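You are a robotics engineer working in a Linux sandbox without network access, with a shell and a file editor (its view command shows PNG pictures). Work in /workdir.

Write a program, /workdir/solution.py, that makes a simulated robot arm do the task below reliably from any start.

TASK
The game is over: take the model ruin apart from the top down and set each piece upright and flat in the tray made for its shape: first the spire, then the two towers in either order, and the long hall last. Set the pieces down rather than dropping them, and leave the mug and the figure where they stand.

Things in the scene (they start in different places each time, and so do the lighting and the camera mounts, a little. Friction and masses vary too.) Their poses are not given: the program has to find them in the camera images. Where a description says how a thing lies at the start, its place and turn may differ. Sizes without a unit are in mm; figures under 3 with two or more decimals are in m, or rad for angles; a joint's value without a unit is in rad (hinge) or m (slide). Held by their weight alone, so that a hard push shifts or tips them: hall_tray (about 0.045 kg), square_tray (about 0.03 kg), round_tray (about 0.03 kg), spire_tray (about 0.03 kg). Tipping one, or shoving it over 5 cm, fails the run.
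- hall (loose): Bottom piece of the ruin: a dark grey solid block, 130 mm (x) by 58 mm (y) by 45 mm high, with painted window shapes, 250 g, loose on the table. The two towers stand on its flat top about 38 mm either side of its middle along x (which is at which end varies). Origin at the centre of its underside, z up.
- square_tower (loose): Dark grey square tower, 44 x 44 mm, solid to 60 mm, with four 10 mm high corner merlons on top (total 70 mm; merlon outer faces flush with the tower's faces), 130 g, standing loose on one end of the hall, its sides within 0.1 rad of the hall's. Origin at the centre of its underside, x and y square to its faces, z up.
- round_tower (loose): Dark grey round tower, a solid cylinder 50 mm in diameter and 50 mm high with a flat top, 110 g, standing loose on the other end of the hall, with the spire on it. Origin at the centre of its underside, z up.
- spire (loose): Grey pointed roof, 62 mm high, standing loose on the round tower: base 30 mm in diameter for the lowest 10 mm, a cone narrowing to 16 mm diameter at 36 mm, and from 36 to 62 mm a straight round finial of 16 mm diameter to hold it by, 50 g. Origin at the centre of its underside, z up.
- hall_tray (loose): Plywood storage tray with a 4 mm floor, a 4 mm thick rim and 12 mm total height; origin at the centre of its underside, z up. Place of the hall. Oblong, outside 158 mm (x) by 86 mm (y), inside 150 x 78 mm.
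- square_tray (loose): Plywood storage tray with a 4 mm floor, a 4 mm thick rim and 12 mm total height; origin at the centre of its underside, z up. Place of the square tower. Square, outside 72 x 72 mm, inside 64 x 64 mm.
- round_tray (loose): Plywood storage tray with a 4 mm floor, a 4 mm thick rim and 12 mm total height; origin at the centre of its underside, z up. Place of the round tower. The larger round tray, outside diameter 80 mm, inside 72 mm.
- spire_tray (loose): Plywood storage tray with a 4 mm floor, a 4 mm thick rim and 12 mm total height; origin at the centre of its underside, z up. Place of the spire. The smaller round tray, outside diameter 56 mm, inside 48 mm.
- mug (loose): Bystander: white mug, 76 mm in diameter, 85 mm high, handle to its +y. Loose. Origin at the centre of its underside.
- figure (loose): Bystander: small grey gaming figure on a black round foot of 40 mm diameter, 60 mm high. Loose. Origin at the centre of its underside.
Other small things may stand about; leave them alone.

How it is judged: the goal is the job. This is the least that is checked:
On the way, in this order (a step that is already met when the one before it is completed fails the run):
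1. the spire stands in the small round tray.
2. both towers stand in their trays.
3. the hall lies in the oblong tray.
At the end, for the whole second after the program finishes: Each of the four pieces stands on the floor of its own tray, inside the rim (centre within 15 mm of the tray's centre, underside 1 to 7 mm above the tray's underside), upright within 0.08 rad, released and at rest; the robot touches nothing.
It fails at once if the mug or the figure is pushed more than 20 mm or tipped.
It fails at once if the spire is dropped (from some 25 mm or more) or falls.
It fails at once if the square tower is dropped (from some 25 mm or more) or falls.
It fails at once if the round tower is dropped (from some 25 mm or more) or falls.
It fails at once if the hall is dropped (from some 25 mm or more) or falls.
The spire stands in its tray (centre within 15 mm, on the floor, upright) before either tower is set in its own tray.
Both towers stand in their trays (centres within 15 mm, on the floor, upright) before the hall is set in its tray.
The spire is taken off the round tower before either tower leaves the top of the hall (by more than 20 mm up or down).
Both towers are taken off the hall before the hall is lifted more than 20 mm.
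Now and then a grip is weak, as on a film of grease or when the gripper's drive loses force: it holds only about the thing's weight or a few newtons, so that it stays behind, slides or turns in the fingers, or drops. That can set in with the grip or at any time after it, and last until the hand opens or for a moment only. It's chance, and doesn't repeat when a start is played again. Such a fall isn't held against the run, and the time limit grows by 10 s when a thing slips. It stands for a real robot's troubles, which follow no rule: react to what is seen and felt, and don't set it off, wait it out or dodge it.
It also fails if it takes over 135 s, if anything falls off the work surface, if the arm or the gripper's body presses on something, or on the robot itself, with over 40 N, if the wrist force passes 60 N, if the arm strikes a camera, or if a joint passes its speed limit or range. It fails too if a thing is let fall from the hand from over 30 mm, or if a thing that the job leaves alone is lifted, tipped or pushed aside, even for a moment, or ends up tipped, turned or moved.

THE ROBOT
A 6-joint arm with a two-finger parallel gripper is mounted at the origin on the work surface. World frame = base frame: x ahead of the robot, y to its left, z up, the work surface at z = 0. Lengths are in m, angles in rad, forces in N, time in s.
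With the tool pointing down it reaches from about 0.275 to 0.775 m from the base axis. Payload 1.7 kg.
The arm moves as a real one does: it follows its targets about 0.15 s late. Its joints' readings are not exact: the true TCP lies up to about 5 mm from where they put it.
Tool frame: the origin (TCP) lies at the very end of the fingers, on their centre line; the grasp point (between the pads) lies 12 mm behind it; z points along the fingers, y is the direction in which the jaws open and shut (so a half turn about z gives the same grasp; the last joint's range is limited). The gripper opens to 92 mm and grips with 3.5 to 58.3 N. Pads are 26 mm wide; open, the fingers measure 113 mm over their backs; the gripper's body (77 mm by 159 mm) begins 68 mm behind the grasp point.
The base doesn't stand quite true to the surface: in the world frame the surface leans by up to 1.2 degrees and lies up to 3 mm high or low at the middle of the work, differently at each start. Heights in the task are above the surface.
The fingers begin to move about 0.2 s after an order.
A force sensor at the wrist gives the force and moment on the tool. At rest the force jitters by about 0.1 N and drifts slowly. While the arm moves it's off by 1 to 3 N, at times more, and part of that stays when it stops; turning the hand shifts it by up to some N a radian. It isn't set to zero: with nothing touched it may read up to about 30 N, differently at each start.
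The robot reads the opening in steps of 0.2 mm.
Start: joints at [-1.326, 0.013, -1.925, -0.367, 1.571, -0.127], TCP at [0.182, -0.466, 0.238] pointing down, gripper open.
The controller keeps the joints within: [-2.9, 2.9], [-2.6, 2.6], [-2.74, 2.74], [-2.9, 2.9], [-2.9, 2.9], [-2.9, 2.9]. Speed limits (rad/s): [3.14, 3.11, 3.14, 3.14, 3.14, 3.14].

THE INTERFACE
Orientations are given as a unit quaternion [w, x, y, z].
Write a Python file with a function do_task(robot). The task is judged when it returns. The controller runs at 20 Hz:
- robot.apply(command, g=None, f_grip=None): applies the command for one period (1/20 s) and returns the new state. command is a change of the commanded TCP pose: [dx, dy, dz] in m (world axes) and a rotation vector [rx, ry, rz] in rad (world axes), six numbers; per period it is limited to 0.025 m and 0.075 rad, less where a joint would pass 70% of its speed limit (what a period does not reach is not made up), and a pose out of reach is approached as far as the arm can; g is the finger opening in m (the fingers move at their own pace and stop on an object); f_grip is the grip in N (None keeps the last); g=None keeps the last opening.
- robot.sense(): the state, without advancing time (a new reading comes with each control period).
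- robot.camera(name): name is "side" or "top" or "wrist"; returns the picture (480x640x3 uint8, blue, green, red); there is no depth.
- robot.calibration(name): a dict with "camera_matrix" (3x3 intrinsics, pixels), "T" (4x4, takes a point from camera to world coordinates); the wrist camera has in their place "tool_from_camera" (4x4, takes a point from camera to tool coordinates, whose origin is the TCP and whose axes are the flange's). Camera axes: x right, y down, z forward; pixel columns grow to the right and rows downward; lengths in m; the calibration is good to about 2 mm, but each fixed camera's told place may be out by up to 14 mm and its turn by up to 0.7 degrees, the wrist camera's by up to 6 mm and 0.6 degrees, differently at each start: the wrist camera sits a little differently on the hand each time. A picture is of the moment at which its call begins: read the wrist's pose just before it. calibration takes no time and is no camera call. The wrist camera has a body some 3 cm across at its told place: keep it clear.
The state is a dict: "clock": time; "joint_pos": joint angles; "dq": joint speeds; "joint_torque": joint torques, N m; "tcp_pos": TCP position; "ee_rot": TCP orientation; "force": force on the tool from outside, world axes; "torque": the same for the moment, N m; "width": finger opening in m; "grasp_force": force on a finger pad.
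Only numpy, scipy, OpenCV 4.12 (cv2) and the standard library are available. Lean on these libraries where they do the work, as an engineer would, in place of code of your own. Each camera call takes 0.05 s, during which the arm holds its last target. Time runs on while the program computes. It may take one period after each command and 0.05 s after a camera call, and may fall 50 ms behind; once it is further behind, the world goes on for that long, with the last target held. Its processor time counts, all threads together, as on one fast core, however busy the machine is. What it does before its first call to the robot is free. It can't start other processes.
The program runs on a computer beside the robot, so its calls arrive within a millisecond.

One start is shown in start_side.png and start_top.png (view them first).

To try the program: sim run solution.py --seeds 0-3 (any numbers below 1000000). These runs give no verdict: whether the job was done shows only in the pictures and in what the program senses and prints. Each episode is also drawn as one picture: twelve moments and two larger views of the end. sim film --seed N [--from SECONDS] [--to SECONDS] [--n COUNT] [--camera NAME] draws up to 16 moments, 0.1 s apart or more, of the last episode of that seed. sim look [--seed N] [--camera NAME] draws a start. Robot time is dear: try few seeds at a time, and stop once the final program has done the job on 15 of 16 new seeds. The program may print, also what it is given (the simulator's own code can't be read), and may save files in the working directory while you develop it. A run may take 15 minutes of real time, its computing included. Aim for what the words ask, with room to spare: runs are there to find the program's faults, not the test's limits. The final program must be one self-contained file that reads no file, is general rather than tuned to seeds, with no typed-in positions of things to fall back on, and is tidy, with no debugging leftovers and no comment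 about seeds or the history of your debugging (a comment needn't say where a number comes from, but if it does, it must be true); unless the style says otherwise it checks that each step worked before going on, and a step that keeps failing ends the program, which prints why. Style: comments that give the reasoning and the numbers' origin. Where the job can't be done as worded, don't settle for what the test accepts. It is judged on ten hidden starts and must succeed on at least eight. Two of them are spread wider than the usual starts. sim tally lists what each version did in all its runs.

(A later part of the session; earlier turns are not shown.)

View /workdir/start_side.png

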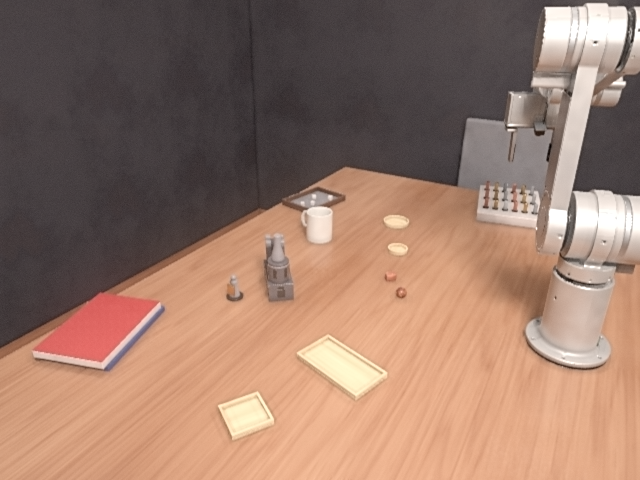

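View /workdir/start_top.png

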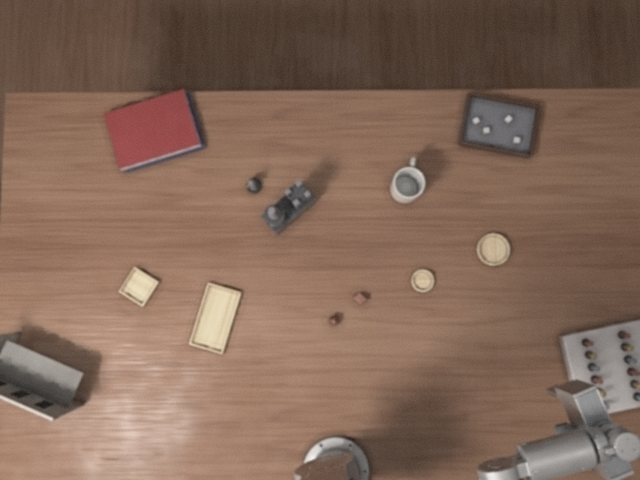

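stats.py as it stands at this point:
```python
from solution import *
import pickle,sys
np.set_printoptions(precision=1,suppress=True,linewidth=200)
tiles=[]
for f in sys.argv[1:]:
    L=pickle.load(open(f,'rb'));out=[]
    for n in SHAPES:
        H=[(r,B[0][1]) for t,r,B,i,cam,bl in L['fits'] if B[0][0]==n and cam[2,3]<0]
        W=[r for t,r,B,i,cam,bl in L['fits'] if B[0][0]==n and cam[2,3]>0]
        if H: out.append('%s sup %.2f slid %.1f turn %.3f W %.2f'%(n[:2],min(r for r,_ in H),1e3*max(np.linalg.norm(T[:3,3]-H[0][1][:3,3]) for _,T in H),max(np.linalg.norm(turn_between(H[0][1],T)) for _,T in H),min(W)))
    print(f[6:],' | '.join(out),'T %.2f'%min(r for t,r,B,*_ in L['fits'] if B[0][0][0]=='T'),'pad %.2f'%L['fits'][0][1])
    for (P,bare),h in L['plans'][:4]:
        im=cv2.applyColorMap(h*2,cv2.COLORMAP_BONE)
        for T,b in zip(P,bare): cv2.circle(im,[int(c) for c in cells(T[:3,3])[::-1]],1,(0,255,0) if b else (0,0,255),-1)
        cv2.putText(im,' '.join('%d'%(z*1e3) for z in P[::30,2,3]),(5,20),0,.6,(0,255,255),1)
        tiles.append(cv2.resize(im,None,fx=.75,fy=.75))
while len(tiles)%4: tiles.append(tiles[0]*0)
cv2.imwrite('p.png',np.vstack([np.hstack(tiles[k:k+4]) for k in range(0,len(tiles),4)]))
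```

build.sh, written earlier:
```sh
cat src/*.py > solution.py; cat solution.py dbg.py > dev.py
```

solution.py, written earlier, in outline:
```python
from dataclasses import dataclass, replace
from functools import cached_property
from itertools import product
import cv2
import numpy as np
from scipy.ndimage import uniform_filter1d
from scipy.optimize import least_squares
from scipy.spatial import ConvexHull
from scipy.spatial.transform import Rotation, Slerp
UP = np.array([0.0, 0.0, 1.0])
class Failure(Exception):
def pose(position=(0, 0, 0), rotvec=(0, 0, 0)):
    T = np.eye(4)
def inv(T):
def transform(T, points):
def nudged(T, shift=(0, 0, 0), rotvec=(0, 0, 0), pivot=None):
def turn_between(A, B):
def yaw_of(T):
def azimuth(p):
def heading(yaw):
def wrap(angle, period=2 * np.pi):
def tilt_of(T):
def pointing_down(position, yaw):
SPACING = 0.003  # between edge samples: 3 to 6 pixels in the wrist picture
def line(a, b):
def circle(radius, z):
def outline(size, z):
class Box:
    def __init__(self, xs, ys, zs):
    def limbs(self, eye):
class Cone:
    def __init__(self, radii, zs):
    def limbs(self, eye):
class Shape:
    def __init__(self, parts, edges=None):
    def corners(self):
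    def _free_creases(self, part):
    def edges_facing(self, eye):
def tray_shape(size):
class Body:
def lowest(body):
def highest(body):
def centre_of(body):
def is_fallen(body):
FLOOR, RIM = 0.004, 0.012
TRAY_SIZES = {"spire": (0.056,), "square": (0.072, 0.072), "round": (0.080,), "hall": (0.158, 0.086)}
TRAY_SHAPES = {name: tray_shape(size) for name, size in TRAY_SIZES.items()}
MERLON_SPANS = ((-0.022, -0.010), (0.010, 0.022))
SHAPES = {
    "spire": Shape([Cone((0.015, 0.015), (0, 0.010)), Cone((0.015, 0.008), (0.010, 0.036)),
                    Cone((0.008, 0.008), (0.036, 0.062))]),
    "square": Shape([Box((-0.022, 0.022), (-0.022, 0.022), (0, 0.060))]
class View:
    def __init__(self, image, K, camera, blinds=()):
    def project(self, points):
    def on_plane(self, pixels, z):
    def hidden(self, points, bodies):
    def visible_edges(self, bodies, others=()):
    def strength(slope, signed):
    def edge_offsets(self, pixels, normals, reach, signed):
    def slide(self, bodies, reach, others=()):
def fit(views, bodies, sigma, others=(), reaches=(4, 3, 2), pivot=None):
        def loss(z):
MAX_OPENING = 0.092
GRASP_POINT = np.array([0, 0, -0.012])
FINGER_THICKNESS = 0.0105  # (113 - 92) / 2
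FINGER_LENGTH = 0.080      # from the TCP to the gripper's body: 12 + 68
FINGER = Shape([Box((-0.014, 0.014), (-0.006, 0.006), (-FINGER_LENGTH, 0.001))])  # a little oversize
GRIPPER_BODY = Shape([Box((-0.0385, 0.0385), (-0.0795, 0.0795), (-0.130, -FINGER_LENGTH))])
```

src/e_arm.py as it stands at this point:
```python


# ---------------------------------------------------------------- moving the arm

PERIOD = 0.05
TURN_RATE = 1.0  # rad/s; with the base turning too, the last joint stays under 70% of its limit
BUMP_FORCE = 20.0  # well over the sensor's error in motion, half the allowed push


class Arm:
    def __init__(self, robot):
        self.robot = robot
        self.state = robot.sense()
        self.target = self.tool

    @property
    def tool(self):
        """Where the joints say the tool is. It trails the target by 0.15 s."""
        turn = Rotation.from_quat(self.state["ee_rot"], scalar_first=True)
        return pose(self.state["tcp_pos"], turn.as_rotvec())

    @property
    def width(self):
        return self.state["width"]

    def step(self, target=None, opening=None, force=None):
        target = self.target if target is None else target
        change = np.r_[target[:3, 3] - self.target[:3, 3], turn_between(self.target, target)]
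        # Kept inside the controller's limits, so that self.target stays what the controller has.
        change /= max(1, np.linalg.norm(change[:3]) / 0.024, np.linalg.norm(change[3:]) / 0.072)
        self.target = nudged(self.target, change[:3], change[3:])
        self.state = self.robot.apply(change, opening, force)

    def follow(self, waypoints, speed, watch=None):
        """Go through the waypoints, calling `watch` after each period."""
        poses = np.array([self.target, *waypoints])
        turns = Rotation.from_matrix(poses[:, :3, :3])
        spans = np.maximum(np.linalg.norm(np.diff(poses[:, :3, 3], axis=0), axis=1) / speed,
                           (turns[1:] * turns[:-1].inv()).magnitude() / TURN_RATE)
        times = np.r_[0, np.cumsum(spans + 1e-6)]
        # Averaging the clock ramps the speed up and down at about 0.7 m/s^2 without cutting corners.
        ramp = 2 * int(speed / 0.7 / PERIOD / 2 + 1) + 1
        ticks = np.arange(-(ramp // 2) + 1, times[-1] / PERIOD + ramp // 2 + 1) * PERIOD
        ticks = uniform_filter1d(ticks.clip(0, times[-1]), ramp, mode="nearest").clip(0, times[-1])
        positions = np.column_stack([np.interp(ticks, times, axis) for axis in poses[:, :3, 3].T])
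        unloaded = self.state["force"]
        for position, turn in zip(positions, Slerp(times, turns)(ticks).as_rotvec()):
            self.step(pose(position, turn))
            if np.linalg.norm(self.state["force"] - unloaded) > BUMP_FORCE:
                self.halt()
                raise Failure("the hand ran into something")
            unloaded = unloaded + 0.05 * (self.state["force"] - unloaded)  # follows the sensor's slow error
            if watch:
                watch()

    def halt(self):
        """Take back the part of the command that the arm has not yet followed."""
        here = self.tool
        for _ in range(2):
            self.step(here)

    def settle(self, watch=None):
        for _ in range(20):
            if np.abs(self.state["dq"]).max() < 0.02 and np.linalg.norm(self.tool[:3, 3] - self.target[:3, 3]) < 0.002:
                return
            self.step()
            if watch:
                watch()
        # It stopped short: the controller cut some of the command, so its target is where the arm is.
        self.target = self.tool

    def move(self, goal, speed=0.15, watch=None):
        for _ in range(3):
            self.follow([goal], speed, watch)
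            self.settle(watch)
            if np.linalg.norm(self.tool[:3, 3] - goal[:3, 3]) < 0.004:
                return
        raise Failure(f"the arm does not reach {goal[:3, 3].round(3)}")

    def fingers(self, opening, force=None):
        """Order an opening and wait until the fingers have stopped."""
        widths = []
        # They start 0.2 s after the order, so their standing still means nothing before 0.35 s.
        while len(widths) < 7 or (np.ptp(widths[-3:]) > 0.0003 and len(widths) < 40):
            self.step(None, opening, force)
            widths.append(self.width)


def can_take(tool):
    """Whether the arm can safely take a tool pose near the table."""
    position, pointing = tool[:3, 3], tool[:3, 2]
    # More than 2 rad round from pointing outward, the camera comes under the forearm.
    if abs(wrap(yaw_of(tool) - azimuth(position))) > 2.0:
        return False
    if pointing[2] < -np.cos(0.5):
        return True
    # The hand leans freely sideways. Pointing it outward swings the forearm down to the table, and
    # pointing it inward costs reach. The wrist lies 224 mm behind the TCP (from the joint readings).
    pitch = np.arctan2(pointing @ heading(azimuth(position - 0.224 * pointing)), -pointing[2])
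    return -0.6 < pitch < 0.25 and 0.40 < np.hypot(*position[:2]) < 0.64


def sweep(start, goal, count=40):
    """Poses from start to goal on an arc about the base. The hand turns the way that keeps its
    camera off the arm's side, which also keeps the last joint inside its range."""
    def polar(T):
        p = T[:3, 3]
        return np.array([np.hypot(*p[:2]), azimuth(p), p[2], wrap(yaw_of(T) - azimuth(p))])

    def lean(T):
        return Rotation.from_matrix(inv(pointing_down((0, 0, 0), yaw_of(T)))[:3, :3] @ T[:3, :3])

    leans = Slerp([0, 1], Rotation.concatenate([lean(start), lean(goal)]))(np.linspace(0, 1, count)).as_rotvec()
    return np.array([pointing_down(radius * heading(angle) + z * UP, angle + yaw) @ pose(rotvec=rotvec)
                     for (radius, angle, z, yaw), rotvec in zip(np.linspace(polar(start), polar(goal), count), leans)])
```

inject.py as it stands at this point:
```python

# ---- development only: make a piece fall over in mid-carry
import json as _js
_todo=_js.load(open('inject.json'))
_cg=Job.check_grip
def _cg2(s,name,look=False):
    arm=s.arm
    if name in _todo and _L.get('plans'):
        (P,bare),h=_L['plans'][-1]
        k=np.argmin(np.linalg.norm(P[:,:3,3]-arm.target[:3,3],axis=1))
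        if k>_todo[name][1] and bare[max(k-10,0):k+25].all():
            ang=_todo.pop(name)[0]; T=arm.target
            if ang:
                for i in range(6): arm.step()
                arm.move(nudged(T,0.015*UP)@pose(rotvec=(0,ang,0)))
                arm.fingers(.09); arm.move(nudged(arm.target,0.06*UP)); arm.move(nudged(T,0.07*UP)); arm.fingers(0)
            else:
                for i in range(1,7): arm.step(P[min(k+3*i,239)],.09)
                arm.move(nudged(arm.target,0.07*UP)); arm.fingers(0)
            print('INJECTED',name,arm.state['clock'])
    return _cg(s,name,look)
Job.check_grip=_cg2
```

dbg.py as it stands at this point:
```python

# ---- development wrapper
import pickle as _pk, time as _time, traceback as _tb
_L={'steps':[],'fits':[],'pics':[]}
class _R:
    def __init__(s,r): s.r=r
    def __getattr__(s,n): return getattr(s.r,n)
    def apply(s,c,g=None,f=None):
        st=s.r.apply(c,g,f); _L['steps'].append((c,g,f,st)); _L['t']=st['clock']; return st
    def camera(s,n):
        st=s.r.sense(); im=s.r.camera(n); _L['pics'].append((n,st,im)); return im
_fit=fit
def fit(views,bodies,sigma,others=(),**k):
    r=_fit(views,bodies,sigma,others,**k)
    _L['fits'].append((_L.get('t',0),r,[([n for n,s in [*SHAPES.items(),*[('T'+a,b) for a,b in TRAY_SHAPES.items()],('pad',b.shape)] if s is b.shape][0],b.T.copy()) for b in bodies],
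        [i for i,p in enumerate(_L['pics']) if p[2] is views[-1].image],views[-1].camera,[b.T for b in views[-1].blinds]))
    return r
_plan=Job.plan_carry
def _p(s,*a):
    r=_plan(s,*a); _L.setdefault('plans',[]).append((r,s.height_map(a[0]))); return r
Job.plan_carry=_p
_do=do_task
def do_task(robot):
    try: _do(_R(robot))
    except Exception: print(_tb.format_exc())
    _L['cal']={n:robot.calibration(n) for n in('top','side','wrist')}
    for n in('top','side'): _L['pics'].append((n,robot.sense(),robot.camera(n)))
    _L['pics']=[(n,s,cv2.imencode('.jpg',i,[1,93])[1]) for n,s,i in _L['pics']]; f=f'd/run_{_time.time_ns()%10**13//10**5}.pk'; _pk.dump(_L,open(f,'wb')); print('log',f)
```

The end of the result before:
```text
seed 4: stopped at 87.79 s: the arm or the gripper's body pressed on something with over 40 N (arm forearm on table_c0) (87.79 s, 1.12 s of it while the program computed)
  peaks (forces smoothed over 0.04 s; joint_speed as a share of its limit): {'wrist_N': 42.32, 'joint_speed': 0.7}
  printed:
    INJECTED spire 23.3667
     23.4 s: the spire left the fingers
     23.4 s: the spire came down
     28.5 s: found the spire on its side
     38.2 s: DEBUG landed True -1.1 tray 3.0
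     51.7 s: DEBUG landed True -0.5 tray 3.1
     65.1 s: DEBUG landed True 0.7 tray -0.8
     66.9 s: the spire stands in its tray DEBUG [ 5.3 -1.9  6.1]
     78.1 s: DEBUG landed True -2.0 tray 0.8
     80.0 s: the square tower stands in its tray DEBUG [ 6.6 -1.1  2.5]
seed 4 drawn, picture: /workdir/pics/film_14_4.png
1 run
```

```bash
cd /workdir; ls d; sim film --seed 4 --from 24 --to 68 --n 16
```

View /workdir/pics/film_14_4.png

```text
probe_1799220637587341858.pk
probe_1799220638470197493.pk
probe_1799220639591676606.pk
start_1799220184948309836.pk
start_1799220185976957096.pk
picture: /workdir/pics/part_0_4.png
```

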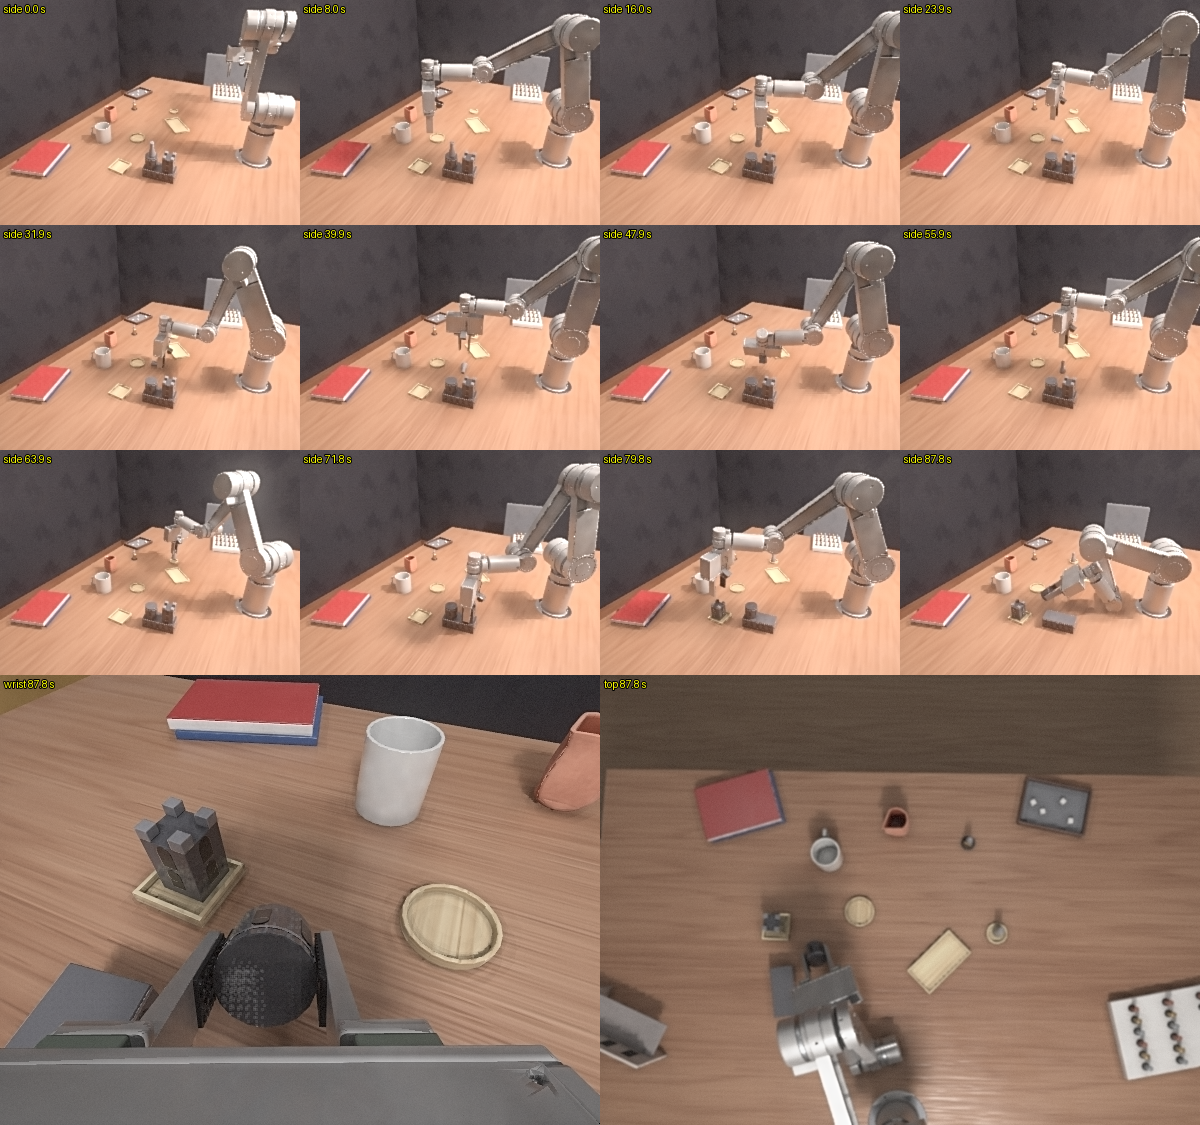

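```bash
cd /workdir; python3 - <<'E'
p='src/e_arm.py';s=open(p).read()
a=s.index("    def settle(");b=s.index("    def fingers")
s=s[:a]+'''    def is_at(self, goal, slack=1):
        return (np.linalg.norm(self.tool[:3, 3] - goal[:3, 3]) < 0.002 * slack
                and np.linalg.norm(turn_between(self.tool, goal)) < 0.01 * slack)

    def settle(self, watch=None):
        for _ in range(20):
            if np.abs(self.state["dq"]).max() < 0.02 and self.is_at(self.target):
                return
            self.step()
            if watch:
                watch()
        # It stopped short: the controller cut some of the command, so its target is where the arm is.
        self.target = self.tool

    def move(self, goal, speed=0.15, watch=None):
        for _ in range(3):
            self.follow([goal], speed, watch)
            self.settle(watch)
            if self.is_at(goal, slack=2):
                return
        raise Failure(f"the arm does not reach {goal[:3, 3].round(3)}")

'''+s[b:]
open(p,'w').write(s)
s=open('inject.py').read()
s=s.replace("arm.move(nudged(T,0.015*UP)@pose(rotvec=(0,ang,0)))","p=T[:3,3]+.025*UP; T=pointing_down(p,azimuth(p)+_yaw); arm.move(T); arm.move(T@pose(rotvec=(0,ang,0)))")
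s=s.replace("ang=_todo.pop(name)[0];","ang,_,_yaw=_todo.pop(name);")
open('inject.py','w').write(s)
s=open('dbg.py').read()
s=s.replace("st=s.r.apply(c,g,f);","st=s.r.apply(c,g,f); assert st['clock']<133,'dev time';")
open('dbg.py','w').write(s)
E
sh build.sh; echo '{"round":[1.0,90,1.57]}' > inject.json; sim run inj.py --seeds 4
```

```text
seed 4: ran (100.23 s, 1.08 s of it while the program computed)
  peaks (forces smoothed over 0.04 s; joint_speed as a share of its limit): {'wrist_N': 11.04, 'joint_speed': 0.38}
  printed:
     22.3 s: DEBUG landed True -1.3 tray -0.8
     24.1 s: the spire stands in its tray DEBUG [ 1.4 -0.1  3.5]
     36.6 s: DEBUG landed True -2.0 tray 0.7
     38.5 s: the square tower stands in its tray DEBUG [0.9 0.5 1.7]
    INJECTED round 52.825
     52.8 s: the round tower left the fingers
     52.8 s: the round tower came down
     60.1 s: found the round tower on its side
     71.2 s: DEBUG landed True 0.1 tray 2.3
     83.7 s: DEBUG landed True -1.8 tray -0.3
     85.5 s: the round tower stands in its tray DEBUG [ 2.6 -0.2  3.1]
     96.7 s: DEBUG landed True -0.9 tray 0.9
     98.7 s: the hall stands in its tray DEBUG [-0.7 -0.1  2.2]
    log d/run_19856906.pk
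seed 4 drawn, picture: /workdir/pics/film_15_4.png
1 run
```

```bash
cd /workdir; python3 stats.py d/run*; python3 show.py d/run_19856906.pk 74 86 12 f | awk 'NR%2';python3 show.py d/run_19856906.pk 54 73.5 12; python3 - <<'E'
import pickle,cv2,numpy as np
L=pickle.load(open('d/run_19856906.pk','rb'))
I=[cv2.resize(cv2.imdecode(i,1)[120:360,190:430],None,fx=2.6,fy=2.6,interpolation=cv2.INTER_CUBIC) for n,s,i in L['pics'] if 55<s['clock']<64][:4]
I+=[cv2.resize(cv2.imdecode(i,1)[120:360,190:430],None,fx=2.6,fy=2.6,interpolation=cv2.INTER_CUBIC) for n,s,i in L['pics'] if 71.3<s['clock']<78][:2]
cv2.imwrite('m1.png',(255*(np.vstack([np.hstack(I[:3]),np.hstack(I[3:6])])/255)**.6).astype(np.uint8))
E
```

View /workdir/m1.png

```text
19856906.pk sp sup 0.61 slid 1.2 turn 0.013 W 0.50 | sq sup 0.72 slid 1.3 turn 0.009 W 0.87 | ro sup 0.33 slid 31.3 turn 2.656 W 0.41 | ha sup 0.88 slid 0.7 turn 0.007 W 0.75 T 0.92 pad 0.91
77.03 0.84 [('round', array([416.8, 175.2,   3.5]))] [  0.    0.  119.9]
78.88 0.90 [('round', array([-0.3, -0.5, 19.4]))] [179.5  -0.  -90. ]
79.28 0.85 [('round', array([ 0.1, -0.5, 19.1]))] [179.3  -0.  -90. ]
79.47 0.76 [('round', array([-0.1, -0.6, 19.3]))] [179.4  -0.  -90. ]
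79.88 0.85 [('round', array([ 0.2, -0.5, 19.2]))] [179.1  -0.  -90. ]
80.08 0.90 [('round', array([ 0.1, -0.5, 19.2]))] [179.2  -0.  -90. ]
80.47 0.87 [('round', array([ 0.1, -0.5, 19.3]))] [179.1  -0.  -90. ]
80.88 0.79 [('round', array([ 0.1, -0.4, 19. ]))] [179.6  -0.  -90. ]
81.08 0.80 [('round', array([-0.1, -0.4, 19. ]))] [179.8  -0.  -90. ]
81.47 0.89 [('round', array([-0.4, -0.5, 19.6]))] [179.6  -0.  -90. ]
81.67 0.98 [('Tround', array([552.8, 113.2,   3.4]))] [0. 0. 0.]
82.28 0.89 [('round', array([ 0.1, -0.5, 19.1]))] [179.3  -0.  -90. ]
82.67 0.81 [('round', array([-0.3, -0.6, 19.3]))] [179.7  -0.  -90. ]
83.08 0.85 [('round', array([-0.5, -0.4, 19.4]))] [-179.9   -0.   -90. ]
83.47 0.82 [('round', array([-0.5, -0.4, 19.4]))] [-179.9   -0.   -90. ]
85.53 0.92 [('Tround', array([552.5, 113. ,   3.4]))] [0. 0. 0.]
Traceback (most recent call last):
  File "<stdin>", line 5, in <module>
ValueError: all the input array dimensions except for the concatenation axis must match exactly, but along dimension 1, the array at index 0 has size 1872 and the array at index 1 has size 1248
```

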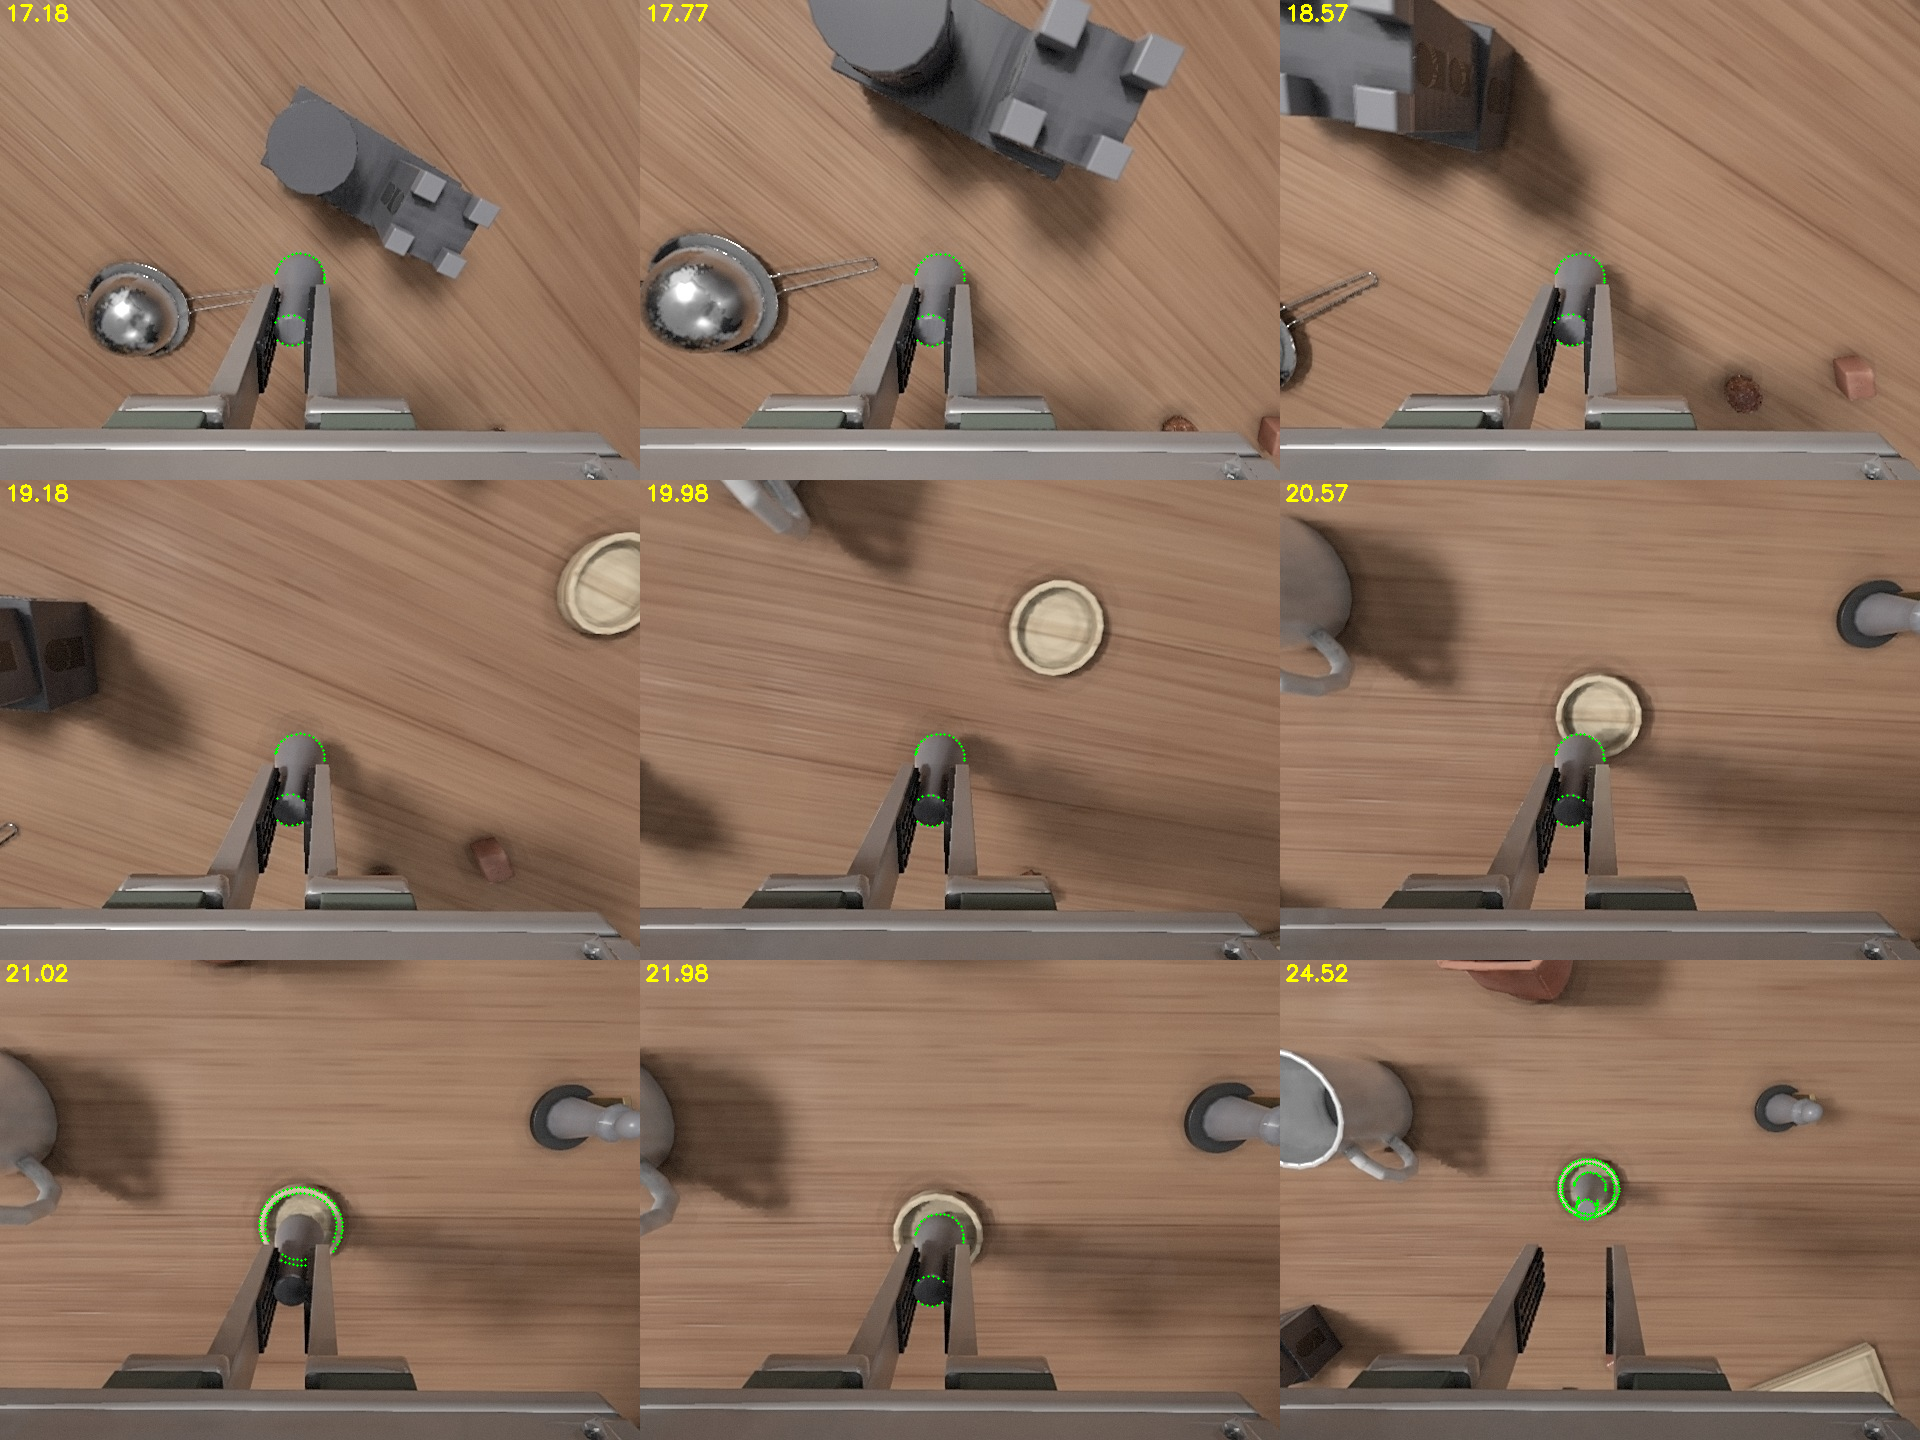

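```bash
cd /workdir; python3 - <<'E'
import pickle,cv2,numpy as np
from solution import *
L=pickle.load(open('d/run_19856906.pk','rb'))
I=[cv2.resize(cv2.imdecode(i,1)[120:360,190:430],None,fx=2.6,fy=2.6,interpolation=cv2.INTER_CUBIC) for n,s,i in L['pics'] if 55<s['clock']<66][:4]
I+=[cv2.resize(cv2.imdecode(i,1)[120:360,190:430],None,fx=2.6,fy=2.6,interpolation=cv2.INTER_CUBIC) for n,s,i in L['pics'] if 71.3<s['clock']<78][:2]
cv2.imwrite('m1.png',(255*(np.vstack([np.hstack(I[:3]),np.hstack(I[3:6])])/255)**.6).astype(np.uint8))
T=[]
for i in (1,3,6,7,8,9,10,13,14,17,18,26):
    im=cv2.imread(f'tops/{i}.png');r,y,w,b=colour_cues(im)
    k=cv2.getStructuringElement(2,(7,7))
    dw=cv2.morphologyEx(w,cv2.MORPH_BLACKHAT,k);db=np.maximum(cv2.morphologyEx(b,cv2.MORPH_BLACKHAT,k),cv2.morphologyEx(b,cv2.MORPH_TOPHAT,k))
    v=lambda a:cv2.cvtColor(np.clip(a,0,255).astype(np.uint8),8)
    T.append(cv2.resize(np.hstack([x[320:430,150:250] for x in(im,v(dw*1000),v(db*1000))]),None,fx=2.1,fy=2.1,interpolation=cv2.INTER_CUBIC))
cv2.imwrite('m2.png',np.vstack([np.hstack(T[k:k+3]) for k in range(0,12,3)]))
E
```

View /workdir/m1.png

View /workdir/m2.png

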